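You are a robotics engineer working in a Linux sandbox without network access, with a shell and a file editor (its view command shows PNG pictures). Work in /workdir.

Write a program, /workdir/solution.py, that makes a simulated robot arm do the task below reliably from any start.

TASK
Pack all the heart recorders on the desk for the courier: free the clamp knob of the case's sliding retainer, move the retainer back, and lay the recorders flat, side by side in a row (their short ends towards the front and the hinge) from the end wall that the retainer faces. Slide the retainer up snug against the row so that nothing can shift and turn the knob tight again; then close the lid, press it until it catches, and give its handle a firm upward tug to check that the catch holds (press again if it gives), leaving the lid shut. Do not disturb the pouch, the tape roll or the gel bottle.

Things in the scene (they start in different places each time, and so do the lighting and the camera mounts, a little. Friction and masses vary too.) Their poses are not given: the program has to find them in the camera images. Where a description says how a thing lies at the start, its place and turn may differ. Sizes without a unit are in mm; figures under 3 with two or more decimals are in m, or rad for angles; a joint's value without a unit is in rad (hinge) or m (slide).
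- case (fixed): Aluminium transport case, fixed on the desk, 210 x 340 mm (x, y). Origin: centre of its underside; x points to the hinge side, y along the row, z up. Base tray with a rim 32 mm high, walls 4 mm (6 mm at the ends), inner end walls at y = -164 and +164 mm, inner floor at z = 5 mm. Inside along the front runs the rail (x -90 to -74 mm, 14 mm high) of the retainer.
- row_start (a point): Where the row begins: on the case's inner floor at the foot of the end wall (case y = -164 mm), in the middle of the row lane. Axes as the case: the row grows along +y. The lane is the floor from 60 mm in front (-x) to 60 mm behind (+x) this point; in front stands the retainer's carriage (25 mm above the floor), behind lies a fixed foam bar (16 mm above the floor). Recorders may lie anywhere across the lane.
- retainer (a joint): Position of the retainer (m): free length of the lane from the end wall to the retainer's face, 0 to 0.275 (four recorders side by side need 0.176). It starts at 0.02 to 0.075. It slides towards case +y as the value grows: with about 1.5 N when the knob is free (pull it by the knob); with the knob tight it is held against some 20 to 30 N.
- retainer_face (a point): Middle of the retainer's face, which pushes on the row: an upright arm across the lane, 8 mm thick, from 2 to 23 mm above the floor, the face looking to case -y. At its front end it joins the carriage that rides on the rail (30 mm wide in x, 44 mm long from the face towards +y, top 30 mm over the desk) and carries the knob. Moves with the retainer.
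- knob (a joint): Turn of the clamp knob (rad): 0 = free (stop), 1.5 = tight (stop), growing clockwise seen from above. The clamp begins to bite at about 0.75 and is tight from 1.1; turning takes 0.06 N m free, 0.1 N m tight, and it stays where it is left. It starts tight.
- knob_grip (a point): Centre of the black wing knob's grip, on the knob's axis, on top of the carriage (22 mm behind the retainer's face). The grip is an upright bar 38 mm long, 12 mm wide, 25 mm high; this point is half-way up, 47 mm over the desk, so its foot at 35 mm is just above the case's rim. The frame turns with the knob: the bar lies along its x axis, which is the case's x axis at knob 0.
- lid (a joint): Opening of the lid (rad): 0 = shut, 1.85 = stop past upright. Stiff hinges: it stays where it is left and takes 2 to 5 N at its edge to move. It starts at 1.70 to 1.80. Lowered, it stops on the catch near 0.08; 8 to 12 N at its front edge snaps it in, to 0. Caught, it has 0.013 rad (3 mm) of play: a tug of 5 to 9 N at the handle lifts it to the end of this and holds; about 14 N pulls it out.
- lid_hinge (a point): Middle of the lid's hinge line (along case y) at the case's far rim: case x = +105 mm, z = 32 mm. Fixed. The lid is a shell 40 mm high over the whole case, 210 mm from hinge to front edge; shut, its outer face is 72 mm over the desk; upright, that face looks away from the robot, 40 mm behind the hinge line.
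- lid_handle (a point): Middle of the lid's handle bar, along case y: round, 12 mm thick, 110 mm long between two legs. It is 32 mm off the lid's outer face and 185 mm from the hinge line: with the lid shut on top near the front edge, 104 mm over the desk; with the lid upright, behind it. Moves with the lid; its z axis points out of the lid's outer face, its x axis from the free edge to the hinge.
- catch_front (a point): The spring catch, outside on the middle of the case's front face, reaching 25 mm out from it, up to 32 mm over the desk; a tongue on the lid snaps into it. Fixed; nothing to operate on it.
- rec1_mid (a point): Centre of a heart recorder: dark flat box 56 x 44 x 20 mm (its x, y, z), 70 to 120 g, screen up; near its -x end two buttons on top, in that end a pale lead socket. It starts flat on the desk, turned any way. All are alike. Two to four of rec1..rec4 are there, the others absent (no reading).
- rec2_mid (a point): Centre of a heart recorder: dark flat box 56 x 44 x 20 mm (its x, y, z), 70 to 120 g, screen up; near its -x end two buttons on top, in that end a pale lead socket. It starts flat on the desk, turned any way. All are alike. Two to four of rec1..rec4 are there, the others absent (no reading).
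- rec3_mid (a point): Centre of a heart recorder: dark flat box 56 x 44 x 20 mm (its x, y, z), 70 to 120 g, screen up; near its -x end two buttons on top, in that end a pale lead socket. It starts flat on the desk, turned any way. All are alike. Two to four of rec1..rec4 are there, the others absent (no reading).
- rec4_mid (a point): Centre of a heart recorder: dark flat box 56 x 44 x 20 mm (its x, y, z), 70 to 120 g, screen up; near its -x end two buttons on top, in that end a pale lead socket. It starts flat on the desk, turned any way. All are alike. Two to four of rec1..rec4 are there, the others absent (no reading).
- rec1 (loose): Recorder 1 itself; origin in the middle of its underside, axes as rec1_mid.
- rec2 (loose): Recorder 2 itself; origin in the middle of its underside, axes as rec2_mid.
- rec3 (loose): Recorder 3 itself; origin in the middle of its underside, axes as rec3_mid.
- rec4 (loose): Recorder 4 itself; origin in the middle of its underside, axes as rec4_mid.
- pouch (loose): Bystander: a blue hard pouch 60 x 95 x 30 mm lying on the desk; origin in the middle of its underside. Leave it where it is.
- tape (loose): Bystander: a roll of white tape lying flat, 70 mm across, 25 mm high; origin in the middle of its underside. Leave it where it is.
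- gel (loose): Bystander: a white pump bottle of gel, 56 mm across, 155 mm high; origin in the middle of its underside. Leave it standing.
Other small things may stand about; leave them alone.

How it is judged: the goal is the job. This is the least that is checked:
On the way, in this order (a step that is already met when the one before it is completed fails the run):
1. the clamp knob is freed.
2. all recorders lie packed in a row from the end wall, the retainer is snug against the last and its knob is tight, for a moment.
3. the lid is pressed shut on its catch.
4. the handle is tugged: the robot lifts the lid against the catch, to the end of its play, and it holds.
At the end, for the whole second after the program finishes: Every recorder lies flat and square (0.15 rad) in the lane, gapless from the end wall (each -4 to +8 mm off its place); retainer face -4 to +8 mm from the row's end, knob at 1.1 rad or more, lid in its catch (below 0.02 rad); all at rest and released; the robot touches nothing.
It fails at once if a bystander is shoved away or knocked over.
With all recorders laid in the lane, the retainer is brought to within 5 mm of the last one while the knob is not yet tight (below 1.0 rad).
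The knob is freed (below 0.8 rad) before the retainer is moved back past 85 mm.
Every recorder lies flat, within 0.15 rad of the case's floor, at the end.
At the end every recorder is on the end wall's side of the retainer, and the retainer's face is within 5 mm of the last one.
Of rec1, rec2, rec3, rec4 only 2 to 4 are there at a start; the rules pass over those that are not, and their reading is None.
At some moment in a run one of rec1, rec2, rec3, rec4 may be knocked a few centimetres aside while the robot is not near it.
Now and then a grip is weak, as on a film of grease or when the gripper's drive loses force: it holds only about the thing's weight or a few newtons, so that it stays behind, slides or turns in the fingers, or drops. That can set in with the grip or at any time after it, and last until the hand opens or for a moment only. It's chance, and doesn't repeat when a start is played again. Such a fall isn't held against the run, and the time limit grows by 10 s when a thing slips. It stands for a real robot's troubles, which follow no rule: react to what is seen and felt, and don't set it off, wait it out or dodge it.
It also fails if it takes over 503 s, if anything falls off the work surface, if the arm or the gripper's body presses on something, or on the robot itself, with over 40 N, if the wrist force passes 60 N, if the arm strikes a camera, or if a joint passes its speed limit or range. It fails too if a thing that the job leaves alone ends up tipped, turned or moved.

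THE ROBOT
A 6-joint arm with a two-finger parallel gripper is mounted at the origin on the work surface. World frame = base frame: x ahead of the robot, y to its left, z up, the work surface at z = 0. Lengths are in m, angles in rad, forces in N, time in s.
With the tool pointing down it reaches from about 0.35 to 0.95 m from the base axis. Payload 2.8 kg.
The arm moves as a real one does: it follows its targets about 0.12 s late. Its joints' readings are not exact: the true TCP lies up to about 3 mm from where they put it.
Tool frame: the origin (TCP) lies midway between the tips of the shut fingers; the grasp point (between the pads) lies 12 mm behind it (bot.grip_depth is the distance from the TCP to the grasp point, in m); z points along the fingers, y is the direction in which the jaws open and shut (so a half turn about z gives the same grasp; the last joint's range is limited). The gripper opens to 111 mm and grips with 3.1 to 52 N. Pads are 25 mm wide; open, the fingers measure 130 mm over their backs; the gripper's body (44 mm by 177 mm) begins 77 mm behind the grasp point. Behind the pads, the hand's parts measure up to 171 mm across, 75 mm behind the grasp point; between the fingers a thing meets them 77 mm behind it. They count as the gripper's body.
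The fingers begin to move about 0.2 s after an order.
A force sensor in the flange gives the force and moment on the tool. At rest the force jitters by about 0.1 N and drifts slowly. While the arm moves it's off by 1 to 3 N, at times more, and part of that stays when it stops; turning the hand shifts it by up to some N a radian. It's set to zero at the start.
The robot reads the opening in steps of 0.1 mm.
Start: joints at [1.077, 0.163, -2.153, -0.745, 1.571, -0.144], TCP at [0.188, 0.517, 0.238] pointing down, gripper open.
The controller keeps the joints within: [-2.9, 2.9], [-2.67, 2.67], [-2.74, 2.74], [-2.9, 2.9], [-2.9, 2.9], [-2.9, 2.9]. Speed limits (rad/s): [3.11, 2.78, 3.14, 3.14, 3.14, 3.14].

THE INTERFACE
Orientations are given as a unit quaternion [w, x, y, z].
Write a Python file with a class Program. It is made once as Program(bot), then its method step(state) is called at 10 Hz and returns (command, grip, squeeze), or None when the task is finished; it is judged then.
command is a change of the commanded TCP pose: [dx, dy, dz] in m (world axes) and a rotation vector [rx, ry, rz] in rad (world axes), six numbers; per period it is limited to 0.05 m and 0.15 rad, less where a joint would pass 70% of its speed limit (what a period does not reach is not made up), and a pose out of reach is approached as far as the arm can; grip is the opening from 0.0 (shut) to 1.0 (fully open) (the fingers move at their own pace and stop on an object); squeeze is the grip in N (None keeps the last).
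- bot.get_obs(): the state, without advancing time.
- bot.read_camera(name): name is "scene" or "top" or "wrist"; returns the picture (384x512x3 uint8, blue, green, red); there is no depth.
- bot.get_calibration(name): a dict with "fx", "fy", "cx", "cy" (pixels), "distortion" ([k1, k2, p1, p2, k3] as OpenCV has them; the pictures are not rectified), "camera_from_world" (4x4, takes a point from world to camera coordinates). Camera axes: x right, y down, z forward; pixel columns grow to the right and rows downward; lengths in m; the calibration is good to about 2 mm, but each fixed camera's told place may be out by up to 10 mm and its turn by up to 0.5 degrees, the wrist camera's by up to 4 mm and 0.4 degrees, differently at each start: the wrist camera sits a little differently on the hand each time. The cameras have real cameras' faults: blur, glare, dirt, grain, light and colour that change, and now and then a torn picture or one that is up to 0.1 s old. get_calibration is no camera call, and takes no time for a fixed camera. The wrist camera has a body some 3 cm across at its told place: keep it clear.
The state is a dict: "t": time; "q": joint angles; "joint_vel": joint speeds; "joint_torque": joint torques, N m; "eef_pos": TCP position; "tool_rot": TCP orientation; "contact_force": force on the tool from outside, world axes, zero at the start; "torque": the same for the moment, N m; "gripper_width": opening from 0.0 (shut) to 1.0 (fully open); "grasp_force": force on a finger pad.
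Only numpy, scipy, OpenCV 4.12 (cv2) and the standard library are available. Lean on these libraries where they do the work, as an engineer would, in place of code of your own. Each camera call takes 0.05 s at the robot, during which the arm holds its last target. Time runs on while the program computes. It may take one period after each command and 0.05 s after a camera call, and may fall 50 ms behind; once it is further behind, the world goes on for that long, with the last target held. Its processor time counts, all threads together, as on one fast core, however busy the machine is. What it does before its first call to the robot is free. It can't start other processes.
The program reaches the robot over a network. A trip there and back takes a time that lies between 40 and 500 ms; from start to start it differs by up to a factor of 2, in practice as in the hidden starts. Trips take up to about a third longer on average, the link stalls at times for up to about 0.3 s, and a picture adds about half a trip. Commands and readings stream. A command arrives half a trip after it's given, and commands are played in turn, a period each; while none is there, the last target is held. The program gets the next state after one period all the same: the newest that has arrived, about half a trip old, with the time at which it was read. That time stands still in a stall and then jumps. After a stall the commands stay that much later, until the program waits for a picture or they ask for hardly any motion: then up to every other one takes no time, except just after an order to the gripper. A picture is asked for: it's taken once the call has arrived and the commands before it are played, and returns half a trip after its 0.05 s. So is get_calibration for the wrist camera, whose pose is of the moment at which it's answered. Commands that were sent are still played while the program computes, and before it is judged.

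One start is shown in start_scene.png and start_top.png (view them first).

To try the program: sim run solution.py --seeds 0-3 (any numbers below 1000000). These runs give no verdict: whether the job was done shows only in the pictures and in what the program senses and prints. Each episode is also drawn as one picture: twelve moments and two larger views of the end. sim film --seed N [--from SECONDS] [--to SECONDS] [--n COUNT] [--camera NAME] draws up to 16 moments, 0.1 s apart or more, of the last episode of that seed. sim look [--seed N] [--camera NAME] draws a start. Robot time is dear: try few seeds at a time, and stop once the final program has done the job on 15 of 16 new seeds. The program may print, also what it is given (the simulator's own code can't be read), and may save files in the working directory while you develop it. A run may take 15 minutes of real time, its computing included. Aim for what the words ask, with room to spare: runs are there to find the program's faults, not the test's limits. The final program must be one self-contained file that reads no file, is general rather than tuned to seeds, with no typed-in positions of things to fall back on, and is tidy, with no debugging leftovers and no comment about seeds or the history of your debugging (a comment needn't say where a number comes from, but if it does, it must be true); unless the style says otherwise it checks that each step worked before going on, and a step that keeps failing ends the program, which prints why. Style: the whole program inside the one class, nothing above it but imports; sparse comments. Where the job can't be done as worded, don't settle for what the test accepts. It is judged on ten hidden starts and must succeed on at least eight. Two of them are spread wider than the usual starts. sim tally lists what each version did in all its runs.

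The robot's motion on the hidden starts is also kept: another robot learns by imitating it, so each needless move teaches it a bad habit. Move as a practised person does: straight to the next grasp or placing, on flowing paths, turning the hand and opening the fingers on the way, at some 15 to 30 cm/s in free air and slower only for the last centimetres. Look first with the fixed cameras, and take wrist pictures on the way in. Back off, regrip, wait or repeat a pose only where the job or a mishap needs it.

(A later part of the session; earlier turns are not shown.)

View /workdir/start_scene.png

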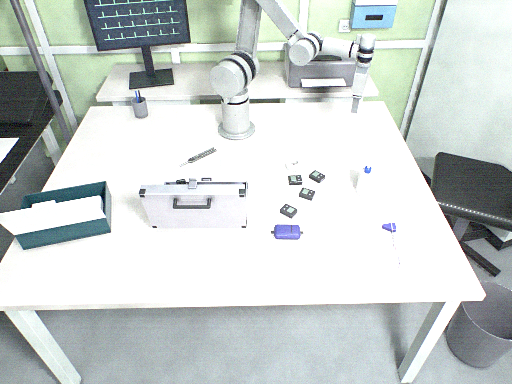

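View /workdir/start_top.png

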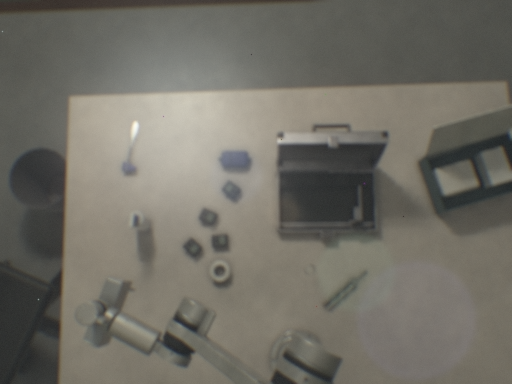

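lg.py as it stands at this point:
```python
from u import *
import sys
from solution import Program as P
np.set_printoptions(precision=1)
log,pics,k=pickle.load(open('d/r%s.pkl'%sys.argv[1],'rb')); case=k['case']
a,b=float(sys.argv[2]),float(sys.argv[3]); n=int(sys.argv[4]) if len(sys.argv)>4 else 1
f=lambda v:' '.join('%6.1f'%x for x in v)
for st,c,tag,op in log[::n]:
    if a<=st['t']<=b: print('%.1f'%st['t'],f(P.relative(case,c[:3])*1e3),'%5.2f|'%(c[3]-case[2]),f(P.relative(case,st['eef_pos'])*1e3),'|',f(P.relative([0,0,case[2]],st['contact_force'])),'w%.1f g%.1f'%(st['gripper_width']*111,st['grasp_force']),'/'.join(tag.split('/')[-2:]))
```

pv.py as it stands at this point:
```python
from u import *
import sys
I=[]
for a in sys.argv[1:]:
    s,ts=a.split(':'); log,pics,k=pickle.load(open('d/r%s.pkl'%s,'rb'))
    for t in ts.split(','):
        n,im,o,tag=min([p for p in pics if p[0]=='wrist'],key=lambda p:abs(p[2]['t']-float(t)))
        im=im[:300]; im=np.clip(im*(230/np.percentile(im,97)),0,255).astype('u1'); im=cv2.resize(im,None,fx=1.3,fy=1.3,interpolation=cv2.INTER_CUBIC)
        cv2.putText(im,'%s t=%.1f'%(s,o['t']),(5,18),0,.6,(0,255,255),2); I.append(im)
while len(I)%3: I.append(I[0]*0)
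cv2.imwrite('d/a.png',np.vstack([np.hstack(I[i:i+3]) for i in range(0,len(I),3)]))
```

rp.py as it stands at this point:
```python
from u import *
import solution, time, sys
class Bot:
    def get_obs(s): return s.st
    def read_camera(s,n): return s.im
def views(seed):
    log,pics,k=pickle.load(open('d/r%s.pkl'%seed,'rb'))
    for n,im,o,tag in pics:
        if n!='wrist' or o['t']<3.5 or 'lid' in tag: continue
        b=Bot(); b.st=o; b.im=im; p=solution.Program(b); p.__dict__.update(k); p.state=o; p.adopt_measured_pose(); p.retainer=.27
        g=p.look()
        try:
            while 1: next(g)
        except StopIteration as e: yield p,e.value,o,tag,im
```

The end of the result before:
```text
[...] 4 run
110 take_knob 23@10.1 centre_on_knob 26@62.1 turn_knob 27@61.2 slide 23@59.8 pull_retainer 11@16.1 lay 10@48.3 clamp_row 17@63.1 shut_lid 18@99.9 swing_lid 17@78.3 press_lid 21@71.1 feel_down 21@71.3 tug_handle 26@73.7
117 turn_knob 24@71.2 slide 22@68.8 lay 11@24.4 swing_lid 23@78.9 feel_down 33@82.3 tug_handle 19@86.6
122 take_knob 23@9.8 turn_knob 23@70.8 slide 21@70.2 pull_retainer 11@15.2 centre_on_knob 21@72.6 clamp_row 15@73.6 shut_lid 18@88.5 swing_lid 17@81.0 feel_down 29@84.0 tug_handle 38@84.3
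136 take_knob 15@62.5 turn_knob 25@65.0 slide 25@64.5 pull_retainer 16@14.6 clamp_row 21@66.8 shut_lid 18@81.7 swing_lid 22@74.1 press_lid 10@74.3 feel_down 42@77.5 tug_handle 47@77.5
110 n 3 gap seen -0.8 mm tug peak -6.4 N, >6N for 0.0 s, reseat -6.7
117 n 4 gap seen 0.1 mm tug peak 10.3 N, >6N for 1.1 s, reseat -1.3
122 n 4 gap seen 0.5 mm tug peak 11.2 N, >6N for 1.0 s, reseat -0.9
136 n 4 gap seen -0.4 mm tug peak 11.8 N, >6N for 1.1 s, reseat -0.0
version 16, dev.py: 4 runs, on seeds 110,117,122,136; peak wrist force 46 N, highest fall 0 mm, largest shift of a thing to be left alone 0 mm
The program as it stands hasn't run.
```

```bash
cd /workdir && python3 lg.py 110 68.5 76.5 | cut -c1-118; python3 lg.py 110 77 84 3| cut -c1-118; python3 lg.py 136 74 78 | cut -c1-118; python3 pv.py 110:52.6,66.1,76.1,84.5
```

View /workdir/d/a.png

```text
68.6   13.5    0.0  192.5 -1.57|  126.1    1.7  210.7 |   -6.8    6.4   -0.5 w22.0 g1.1 swing_lid/glide
68.7   -1.1   -0.0  182.3 -1.57|  107.0    1.7  212.2 |   -6.3    6.7    0.0 w22.0 g1.1 swing_lid/glide
68.8  -14.5   -0.0  170.6 -1.57|   89.2    1.8  211.9 |   -6.1    7.8   -1.1 w22.0 g1.0 swing_lid/glide
68.9  -26.9   -0.0  157.8 -1.57|   73.1    1.8  210.2 |   -6.2    7.5    1.1 w22.0 g1.0 swing_lid/glide
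69.0  -38.4   -0.0  144.2 -1.57|   57.1    1.8  207.2 |   -7.3    7.5    0.0 w22.0 g1.0 swing_lid/glide
69.1  -48.9    0.0  129.8 -1.57|   47.1    1.8  204.6 |   -7.2    8.8   -0.4 w22.0 g1.0 swing_lid/glide
69.1  -58.2    0.0  115.0 -1.57|   34.5    1.8  200.5 |   -5.6    7.9    0.0 w22.0 g1.0 swing_lid/glide
69.2  -65.0    0.0  103.0 -1.57|   18.3    1.7  193.6 |   -7.6    8.0    1.7 w22.0 g0.8 swing_lid/glide
69.4  -70.0   -0.0   94.0 -1.57|   -6.9    1.2  177.4 |   -8.7    5.8    1.4 w22.0 g0.5 swing_lid/glide
69.5  -73.4    0.0   87.3 -1.57|  -15.0    1.2  171.6 |   -6.2    6.4   -1.2 w22.0 g1.4 swing_lid/glide
69.6  -75.8    0.0   82.1 -1.57|  -25.5    0.9  162.1 |   -7.7    6.4    2.3 w22.0 g0.5 swing_lid/glide
69.7  -77.4    0.0   78.3 -1.57|  -36.7    0.8  148.8 |   -8.0    5.0    0.7 w22.0 g0.4 swing_lid/glide
69.8  -78.3    0.0   76.3 -1.57|  -46.5    0.7  135.0 |   -7.4    4.6    1.0 w22.0 g0.4 swing_lid/glide
69.9  -78.9    0.0   74.8 -1.57|  -56.5    0.8  119.0 |   -8.2    5.3    0.1 w22.0 g0.4 swing_lid/glide
70.0  -78.9    0.0   74.8 -1.57|  -62.4    0.8  109.0 |   -7.9    5.5    1.0 w22.0 g0.3 press_lid/settle
70.1  -78.9    0.0   74.8 -1.57|  -67.0    0.9  100.8 |   -8.5    5.9    0.2 w22.0 g0.3 press_lid/settle
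70.2  -78.9    0.0   74.8 -1.57|  -71.1    0.8   90.8 |   -0.7    5.8    5.2 w22.0 g4.0 press_lid/settle
70.3  -78.9    0.0   74.8 -1.57|  -71.9    0.6   86.8 |    1.1    7.3   12.3 w22.0 g6.5 press_lid/settle
70.4  -78.9    0.0   74.8 -1.57|  -73.5    0.6   83.1 |    0.7    5.5    7.1 w22.0 g4.9 press_lid/settle
70.5  -78.9    0.0   74.8 -1.57|  -74.9    0.6   80.6 |    5.1    6.3   -1.3 w22.2 g6.7 press_lid/settle
70.6  -78.9    0.0   74.8 -1.57|  -75.9    0.7   78.7 |    7.7    4.8   -6.6 w22.2 g7.9 press_lid/settle
70.7  -78.9    0.0   74.8 -1.57|  -76.1    0.7   78.3 |    8.0    5.4   -8.3 w22.2 g8.1 press_lid/settle
70.7  -78.9    0.0   74.1 -1.57|  -76.1    0.6   78.4 |    8.2    5.3   -8.5 w22.2 g8.2 press_lid/feel_down
70.8  -78.9    0.0   73.8 -1.57|  -76.1    0.7   78.4 |    8.6    5.5   -9.1 w22.2 g8.3 press_lid/feel_down
71.0  -78.9    0.0   73.6 -1.57|  -76.1    0.7   78.4 |    8.3    5.5   -9.4 w22.2 g8.3 press_lid/feel_down
71.1  -78.9    0.0   73.5 -1.57|  -76.1    0.7   78.4 |    8.4    5.4   -9.4 w22.2 g8.3 press_lid/feel_down
71.2  -78.9    0.0   73.5 -1.57|  -76.1    0.7   78.4 |    8.5    5.4   -9.0 w22.2 g8.3 press_lid/feel_down
71.3  -78.9    0.0   73.4 -1.57|  -76.1    0.7   78.4 |    8.5    5.3   -9.1 w22.2 g8.3 press_lid/feel_down
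71.4  -78.9    0.0   73.1 -1.57|  -76.0    0.7   78.4 |    7.5    5.7  -10.7 w22.2 g7.7 press_lid/feel_down
71.5  -78.9    0.0   72.8 -1.57|  -76.0    0.6   78.2 |    2.6    6.3   -5.2 w22.2 g5.4 press_lid/feel_down
71.6  -78.9    0.0   72.6 -1.57|  -76.3    0.7   77.5 |    3.8    4.0   -6.6 w22.2 g6.1 press_lid/feel_down
71.7  -78.9    0.0   72.5 -1.57|  -76.5    0.7   77.2 |    3.6    3.7   -6.2 w22.2 g5.8 press_lid/feel_down
71.8  -78.9    0.0   72.4 -1.57|  -76.5    0.7   77.2 |    2.9    3.7   -6.1 w22.2 g5.6 press_lid/feel_down
71.9  -78.9    0.0   72.3 -1.57|  -76.5    0.7   77.2 |    2.9    3.7   -5.8 w22.2 g5.5 press_lid/feel_down
72.0  -78.9    0.0   72.1 -1.57|  -76.5    0.7   77.1 |    1.6    3.6   -5.6 w22.2 g5.0 press_lid/feel_down
72.1  -78.9    0.0   71.9 -1.57|  -76.6    0.7   76.8 |    0.1    3.1   -4.4 w22.0 g4.4 press_lid/feel_down
72.2  -78.9    0.0   71.8 -1.57|  -76.6    0.7   76.6 |   -2.2    3.4   -1.9 w22.0 g3.4 press_lid/feel_down
72.3  -78.9    0.0   71.6 -1.57|  -76.7    0.7   76.3 |   -2.6    2.9   -1.8 w22.0 g3.2 press_lid/feel_down
72.4  -78.9    0.0   71.5 -1.57|  -76.8    0.7   76.2 |   -2.7    2.7   -2.1 w22.0 g3.0 press_lid/feel_down
72.5  -78.9    0.0   71.4 -1.57|  -76.8    0.7   76.0 |   -3.2    2.5   -2.1 w22.0 g2.7 press_lid/feel_down
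72.6  -79.2   -0.0   74.0 -1.57|  -76.8    0.8   76.0 |   -3.2    2.7   -1.9 w22.0 g2.6 tug_handle/glide
72.7  -79.7   -0.0   79.4 -1.57|  -76.9    0.8   75.8 |   -3.8    3.1   -1.7 w22.0 g2.3 tug_handle/glide
72.8  -80.9   -0.0   82.4 -1.57|  -77.1    0.8   75.4 |   -4.0    3.6   -1.8 w22.0 g2.1 tug_handle/glide
72.9  -82.4   -0.0   83.5 -1.57|  -77.1    0.8   75.2 |   -4.5    3.3   -0.9 w22.0 g1.9 tug_handle/glide
73.0  -84.3   -0.0   83.7 -1.57|  -77.5    0.9   74.4 |   -4.6    4.3   -1.2 w22.0 g2.0 tug_handle/glide
73.1  -85.9   -0.0   83.6 -1.57|  -77.7    0.5   73.5 |   -1.8    7.0    5.0 w22.0 g3.5 tug_handle/glide
73.2  -87.0   -0.0   83.6 -1.57|  -77.7    0.5   73.5 |   -1.4    7.7    4.9 w22.0 g3.6 tug_handle/glide
73.3  -87.7   -0.0   83.5 -1.57|  -78.7    0.7   73.8 |   10.9    1.5   -9.6 w23.5 g10.0 tug_handle/glide
73.4  -88.0   -0.0   83.5 -1.57|  -83.8    0.9   74.5 |    9.6   -1.7  -11.1 w32.0 g10.0 tug_handle/glide
73.5  -88.0   -0.0   83.5 -1.57|  -85.1    0.8   76.9 |    9.6   12.6  -11.0 w33.3 g10.0 tug_handle/wait
73.6  -88.0   -0.0   83.5 -1.57|  -85.7    0.5   78.9 |    9.0   17.1  -10.5 w31.7 g10.0 tug_handle/wait
73.7  -88.0   -0.0   83.5 -1.57|  -86.1    0.3   79.9 |    8.7   15.4  -13.8 w30.1 g10.0 tug_handle/grip
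73.8  -88.0   -0.0   83.5 -1.57|  -86.7    0.2   81.6 |   10.5   16.6   -6.8 w26.1 g10.0 tug_handle/grip
73.9  -88.0   -0.0   83.5 -1.57|  -86.8    0.2   81.7 |   11.4   17.5   -6.1 w23.9 g10.0 tug_handle/grip
74.0  -88.0   -0.0   83.5 -1.57|  -87.3    0.2   81.9 |   10.2   18.0   -5.2 w23.3 g10.0 tug_handle/grip
74.1  -88.0   -0.0   83.5 -1.57|  -88.0    0.2   82.0 |   10.5   17.0   -5.8 w23.8 g10.0 tug_handle/grip
74.2  -88.0   -0.0   83.5 -1.57|  -88.1    0.2   82.0 |   10.3   17.2   -5.3 w23.8 g10.0 release/wait
74.3  -88.0   -0.0   83.5 -1.57|  -89.5   -0.9   81.6 |   -1.2   10.5   -1.4 w26.2 g4.1 release/wait
74.4  -88.0   -0.0   83.5 -1.57|  -89.6   -0.9   81.6 |   -1.0   10.2   -1.3 w26.4 g4.1 release/wait
74.5  -88.0   -0.0   83.5 -1.57|  -89.6   -0.9   81.6 |   -1.2   10.1   -1.2 w26.4 g4.1 release/wait
74.6  -87.4   -0.0   85.6 -1.57|  -89.6   -0.9   81.6 |   -1.0   10.1   -1.4 w26.4 g4.1 shut_lid/glide
74.7  -86.2   -0.0   90.4 -1.57|  -89.6   -0.9   81.6 |   -1.1   10.1   -1.3 w26.4 g4.1 shut_lid/glide
74.8  -83.9   -0.0   99.0 -1.57|  -89.6   -0.9   81.6 |   -1.2    9.9   -1.3 w26.4 g4.1 shut_lid/glide
74.9  -80.8   -0.0  110.9 -1.57|  -89.6   -0.9   81.6 |   -3.7   10.1    0.5 w26.5 g2.4 shut_lid/glide
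75.0  -77.6   -0.0  122.9 -1.57|  -91.0   -1.7   81.2 |  -11.9    5.9    7.6 w33.7 g3.1 shut_lid/glide
75.1  -75.4    0.0  131.5 -1.57|  -91.3   -1.7   81.1 |  -12.0    4.8   13.4 w34.3 g6.0 shut_lid/glide
75.2  -74.1    0.0  136.3 -1.57|  -91.3   -1.6   81.1 |  -12.0    4.3   13.5 w34.3 g6.0 shut_lid/glide
75.2  -73.5    0.0  138.4 -1.57|  -91.3   -1.6   81.1 |  -12.2    4.2   13.2 w34.3 g5.9 shut_lid/glide
75.3  -73.5    0.0  138.4 -1.57|  -90.8   -1.7   82.3 |   -8.4    6.7    1.0 w35.6 g0.0 look/wait
75.5  -73.5    0.0  138.4 -1.57|  -84.6   -1.3   96.3 |   -8.5    6.6    1.0 w36.0 g0.0 look/wait
75.6  -73.0    0.0  140.0 -1.57|  -81.9   -0.4  106.6 |   -8.6    7.9    0.7 w36.0 g0.0 swing_lid/glide
76.2  -71.7    0.0  144.0 -1.57|  -73.3    1.0  139.0 |   -8.9    6.7    0.3 w36.0 g0.0 swing_lid/glide
76.4  -69.4    0.0  150.8 -1.57|  -73.3    0.5  139.0 |   -8.9    6.6    0.4 w36.0 g0.0 swing_lid/glide
77.1  -65.8    0.0  116.9 -1.57|  -68.1    0.4  153.1 |   -9.5    5.8   -0.1 w25.1 g0.0 swing_lid/glide
77.4  -66.0    0.0  110.4 -1.57|  -63.2   -0.3  148.9 |   -8.1    7.3    1.4 w25.1 g0.0 swing_lid/glide
77.8  -73.6   -0.0   87.1 -1.57|  -64.8    0.1  121.5 |   -9.3    5.5    0.3 w25.1 g0.0 swing_lid/glide
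78.0  -78.3    0.0   76.4 -1.57|  -65.0    0.2  114.0 |   -9.0    6.6    0.9 w25.1 g0.0 swing_lid/glide
78.4  -78.9    0.0   74.8 -1.57|  -71.8    0.5   91.0 |   -9.0    6.8   -0.2 w22.3 g0.0 press_lid/settle
78.6  -78.9    0.0   74.8 -1.57|  -77.7    0.5   77.7 |   -6.0    5.9    2.5 w22.0 g1.3 press_lid/settle
78.9  -78.9    0.0   74.8 -1.57|  -77.7    0.2   76.3 |   -3.2    6.8    3.8 w22.0 g2.8 press_lid/settle
79.3  -78.9    0.0   73.6 -1.57|  -77.7    0.2   76.3 |   -2.8    6.6    3.3 w22.0 g2.9 press_lid/feel_down
79.5  -78.9    0.0   73.5 -1.57|  -77.7    0.2   76.3 |   -2.8    6.5    3.3 w22.0 g2.9 press_lid/feel_down
79.7  -78.9    0.0   72.7 -1.57|  -77.6    0.2   75.9 |   -5.1    6.5    2.9 w22.0 g1.9 press_lid/feel_down
80.1  -78.9    0.0   72.3 -1.57|  -77.7    0.2   74.9 |   -2.6    6.7    4.7 w22.0 g2.9 press_lid/feel_down
80.5  -78.9    0.0   71.6 -1.57|  -77.7    0.2   74.3 |   -3.0    6.7    4.0 w22.0 g2.6 press_lid/feel_down
80.7  -78.9    0.0   71.1 -1.57|  -77.7    0.2   73.7 |   -4.0    6.3    4.3 w22.0 g2.5 press_lid/feel_down
81.0  -80.8   -0.0   82.3 -1.57|  -77.7    0.2   73.3 |   -2.4    6.0    5.7 w22.0 g3.5 tug_handle/glide
81.3  -85.9   -0.0   83.6 -1.57|  -77.7    0.2   72.7 |   -1.9    6.3    5.9 w22.0 g3.7 tug_handle/glide
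81.7  -88.0   -0.0   83.5 -1.57|  -85.2    0.8   75.1 |   10.3    2.6  -10.8 w34.3 g10.0 tug_handle/glide
81.9  -88.0   -0.0   83.5 -1.57|  -86.8    0.5   79.3 |    9.0   17.1   -9.1 w30.5 g10.0 tug_handle/grip
82.2  -88.0   -0.0   83.5 -1.57|  -88.3    0.5   81.0 |   10.5   17.6   -4.8 w24.2 g10.0 tug_handle/grip
82.5  -88.0   -0.0   83.5 -1.57|  -90.8   -0.6   80.6 |    1.3   10.3    3.5 w27.7 g4.1 release/wait
82.9  -88.0   -0.0   83.5 -1.57|  -90.8   -0.6   80.6 |    1.2   10.2    3.6 w27.7 g4.1 release/wait
83.1  -83.9   -0.0   99.0 -1.57|  -90.8   -0.6   80.6 |    1.3   10.0    3.7 w27.7 g4.1 shut_lid/glide
83.4  -75.4    0.0  131.5 -1.57|  -91.8   -1.0   80.2 |  -11.0   10.6   17.8 w30.3 g7.7 shut_lid/glide
83.8  -73.5    0.0  138.4 -1.57|  -89.2   -1.7   86.8 |   -8.3    6.1    1.3 w35.7 g0.0 look/wait
74.1  -78.9   -0.0   74.8 -1.57|  -73.5    0.8   86.9 |   -2.1    6.6   20.8 w22.0 g9.8 press_lid/settle
74.2  -78.9   -0.0   74.8 -1.57|  -74.6    0.9   83.5 |    5.0    4.3   12.6 w22.0 g6.0 press_lid/settle
74.3  -78.9   -0.0   74.8 -1.57|  -75.3    0.9   81.2 |    8.9    2.7    7.2 w21.9 g3.3 press_lid/settle
74.5  -78.9   -0.0   74.8 -1.57|  -76.8    0.9   78.7 |    4.5    1.1    3.2 w21.9 g1.3 press_lid/settle
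74.6  -78.9   -0.0   74.8 -1.57|  -78.1    0.9   77.2 |    1.9    0.8   -0.1 w22.0 g0.2 press_lid/settle
74.7  -78.9   -0.0   74.8 -1.57|  -78.6    0.6   76.5 |    2.4    0.8    0.1 w22.0 g0.0 press_lid/settle
74.7  -78.9   -0.0   74.8 -1.57|  -78.7    0.6   76.4 |    3.1    0.7    0.7 w22.0 g0.0 press_lid/settle
74.7  -78.9   -0.0   74.8 -1.57|  -78.7    0.6   76.4 |    3.1    0.7    0.7 w22.0 g0.0 press_lid/settle
74.9  -78.9   -0.0   74.1 -1.57|  -79.1    0.5   75.4 |    2.4    1.0    0.6 w22.0 g0.0 press_lid/feel_down
75.1  -78.9   -0.0   73.8 -1.57|  -79.2    0.5   75.3 |    2.4    1.0    0.6 w22.0 g0.0 press_lid/feel_down
75.2  -78.9   -0.0   73.6 -1.57|  -79.2    0.5   75.2 |    2.4    0.8    0.8 w22.0 g0.0 press_lid/feel_down
75.3  -78.9   -0.0   73.5 -1.57|  -79.2    0.6   75.2 |    2.4    1.0    0.7 w22.0 g0.0 press_lid/feel_down
75.4  -78.9   -0.0   73.5 -1.57|  -79.2    0.6   75.2 |    2.4    0.9    0.6 w22.0 g0.0 press_lid/feel_down
75.5  -78.9   -0.0   73.5 -1.57|  -79.2    0.6   75.1 |    2.2    1.0    0.7 w22.0 g0.0 press_lid/feel_down
75.6  -78.9   -0.0   73.1 -1.57|  -79.0    0.5   75.2 |    2.3    1.0    0.5 w22.0 g0.0 press_lid/feel_down
75.7  -78.9   -0.0   72.8 -1.57|  -79.0    0.5   74.6 |    2.9    1.4    0.8 w22.0 g0.0 press_lid/feel_down
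75.8  -78.9   -0.0   72.6 -1.57|  -79.2    0.6   74.0 |    3.0    1.3    0.6 w22.0 g0.0 press_lid/feel_down
75.9  -78.9   -0.0   72.4 -1.57|  -79.1    0.6   73.9 |    2.8    1.0    0.8 w22.0 g0.0 press_lid/feel_down
76.0  -78.9   -0.0   72.3 -1.57|  -79.1    0.5   74.0 |    2.9    0.8    0.7 w22.0 g0.0 press_lid/feel_down
76.0  -78.9   -0.0   72.2 -1.57|  -79.1    0.5   74.0 |    2.7    0.8    0.6 w22.0 g0.0 press_lid/feel_down
76.2  -78.9   -0.0   72.0 -1.57|  -79.0    0.5   74.1 |    2.5    0.9    0.0 w22.0 g0.0 press_lid/feel_down
76.3  -78.9   -0.0   71.7 -1.57|  -78.9    0.5   73.9 |    2.5    0.7    0.0 w22.0 g0.0 press_lid/feel_down
76.3  -78.9   -0.0   71.5 -1.57|  -79.0    0.5   73.5 |    2.0    0.1    0.6 w22.0 g0.2 press_lid/feel_down
76.4  -78.9   -0.0   71.3 -1.57|  -79.1    0.5   73.0 |    1.7    0.4    0.7 w22.0 g0.3 press_lid/feel_down
76.5  -78.9   -0.0   71.1 -1.57|  -79.1    0.5   72.8 |    1.7    1.0    0.8 w22.0 g0.3 press_lid/feel_down
76.7  -78.9   -0.0   71.0 -1.57|  -79.0    0.5   72.8 |    1.8    1.2    0.6 w22.0 g0.3 press_lid/feel_down
76.8  -78.9   -0.0   70.9 -1.57|  -79.0    0.5   72.7 |    1.4    1.4    0.9 w22.0 g0.3 press_lid/feel_down
76.8  -78.9   -0.0   70.7 -1.57|  -78.9    0.5   72.6 |    1.9    1.3    1.0 w22.0 g0.3 press_lid/feel_down
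76.9  -78.9   -0.0   70.5 -1.57|  -78.9    0.5   72.5 |    1.2    1.5    2.2 w22.0 g1.0 press_lid/feel_down
77.1  -79.1   -0.0   73.1 -1.57|  -78.8    0.4   72.3 |   -9.1    5.9   15.6 w21.9 g7.8 tug_handle/glide
77.2  -79.7   -0.0   78.7 -1.57|  -78.7    0.4   72.3 |  -13.4    7.5   20.6 w21.9 g10.3 tug_handle/glide
77.3  -80.8    0.0   82.1 -1.57|  -78.7    0.3   72.2 |  -18.7    9.5   26.8 w21.9 g13.4 tug_handle/glide
77.4  -82.3    0.0   83.5 -1.57|  -78.5    0.3   72.2 |  -17.1    8.8   26.9 w21.9 g13.3 tug_handle/glide
77.5  -84.2    0.0   83.7 -1.57|  -78.5    0.2   72.2 |  -21.8   10.7   33.5 w21.9 g16.4 tug_handle/glide
77.5  -85.8   -0.0   83.6 -1.57|  -78.5    0.2   72.1 |  -24.8   12.0   36.8 w21.9 g18.2 tug_handle/glide
77.7  -87.0    0.0   83.6 -1.57|  -78.2    0.2   72.3 |   -8.2    5.8   16.6 w22.0 g8.1 tug_handle/glide
77.8  -87.7    0.0   83.5 -1.57|  -81.1    1.5   72.7 |    1.8    0.9    0.2 w22.0 g0.3 tug_handle/glide
77.8  -88.0   -0.0   83.5 -1.57|  -83.6    1.4   74.0 |    2.0    0.9   -1.1 w22.0 g0.0 tug_handle/glide
77.9  -88.0   -0.0   83.5 -1.57|  -84.0    0.3   75.4 |    1.9    1.0   -0.2 w22.0 g0.0 tug_handle/wait
78.0  -88.0   -0.0   83.5 -1.57|  -84.9   -1.9   78.2 |    1.7    1.2   -0.2 w22.0 g0.0 tug_handle/wait
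```

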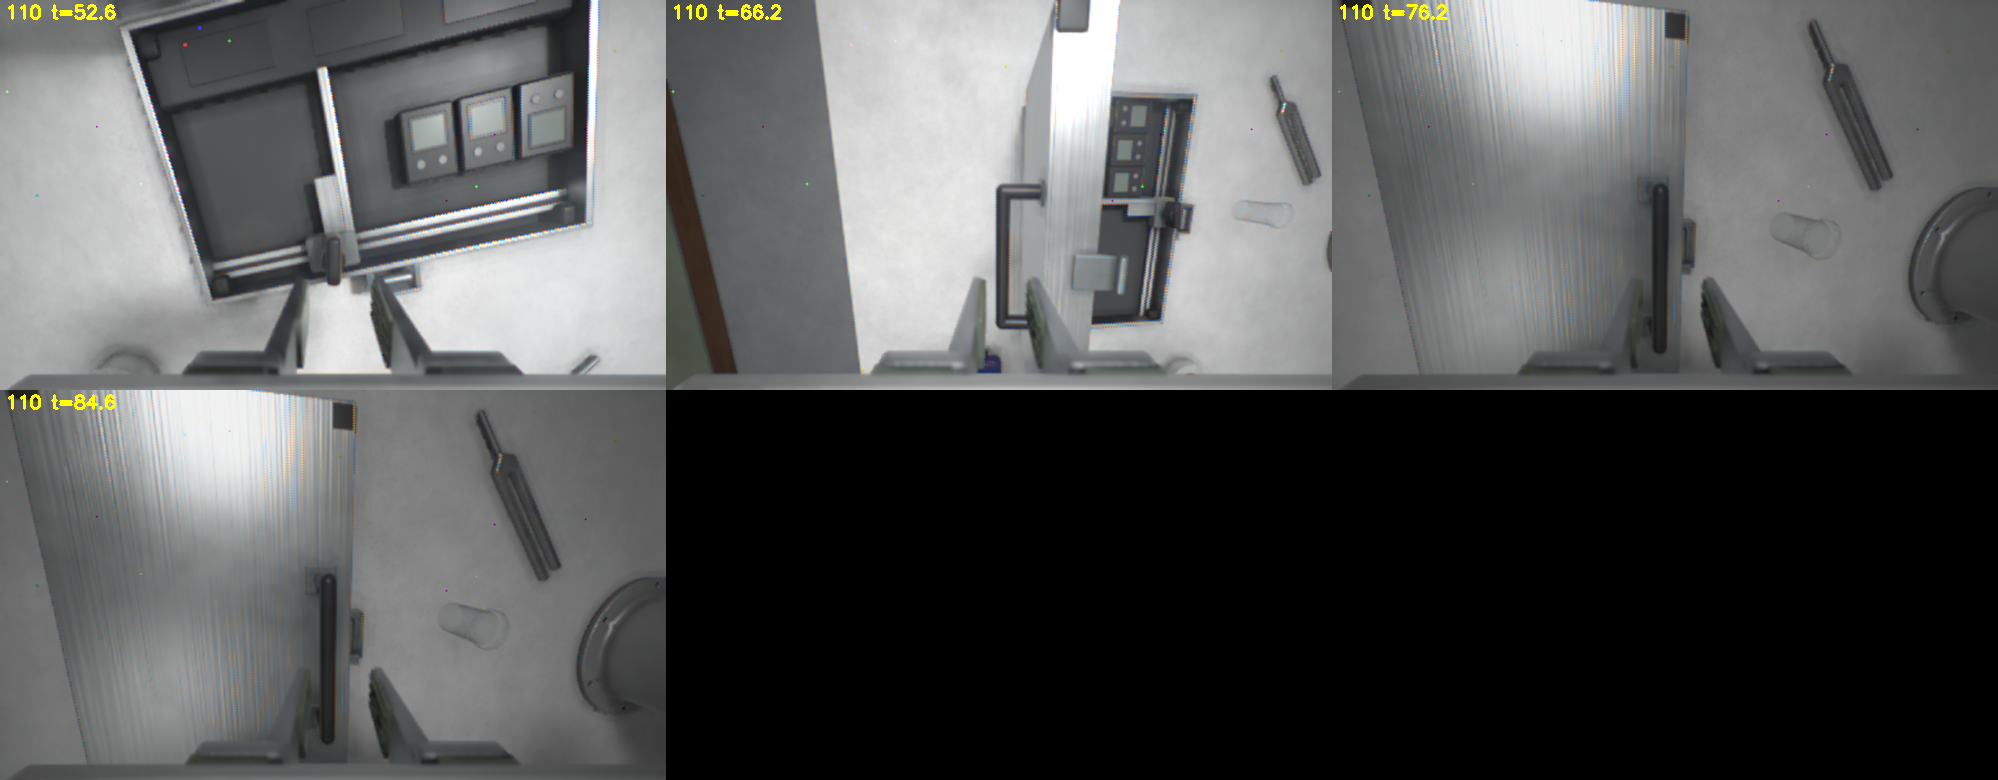

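```bash
cd /workdir && cat > t20.py <<'E'
from rp import *
I=[]
for s in (110,117,122,136,20,21,22,23,0,1,7,8):
  for p,v,o,tag,im in views(s):
    if 'view_knob' not in tag: continue
    g=p.place(p.case,p.grid(np.arange(.13,-.13,-.0006),np.arange(-.02,-.18,-.0006)))+[0,0,.032]
    a=cv2.remap(im,p.project(v,g).astype('f4'),None,cv2.INTER_CUBIC); a=(255*(a/255)**.7).astype('u1')
    for x in (-.105,-.101,.101,.105): r=int((.13-x)/.0006); cv2.line(a,(0,r),(40,r),(0,255,0),1)
    for x,z in ((-.09,.014),(-.074,.014),(.053,.021)):
        P=p.place(p.case,[x,-.05,z]); C=np.linalg.inv(v.extrinsic)[:3,3]; Q=C+(P-C)*(C[2]-.032)/(C[2]-z); r=int((.13-p.relative(p.case,Q)[0])/.0006); cv2.line(a,(0,r),(60,r),(0,0,255),1)
    cv2.putText(a,str(s),(5,20),0,.6,(0,255,255),2); I.append(a); break
cv2.imwrite('d/a.png',np.vstack([np.hstack(I[i:i+6]) for i in range(0,12,6)]))
E
python3 t20.py
```

View /workdir/d/a.png

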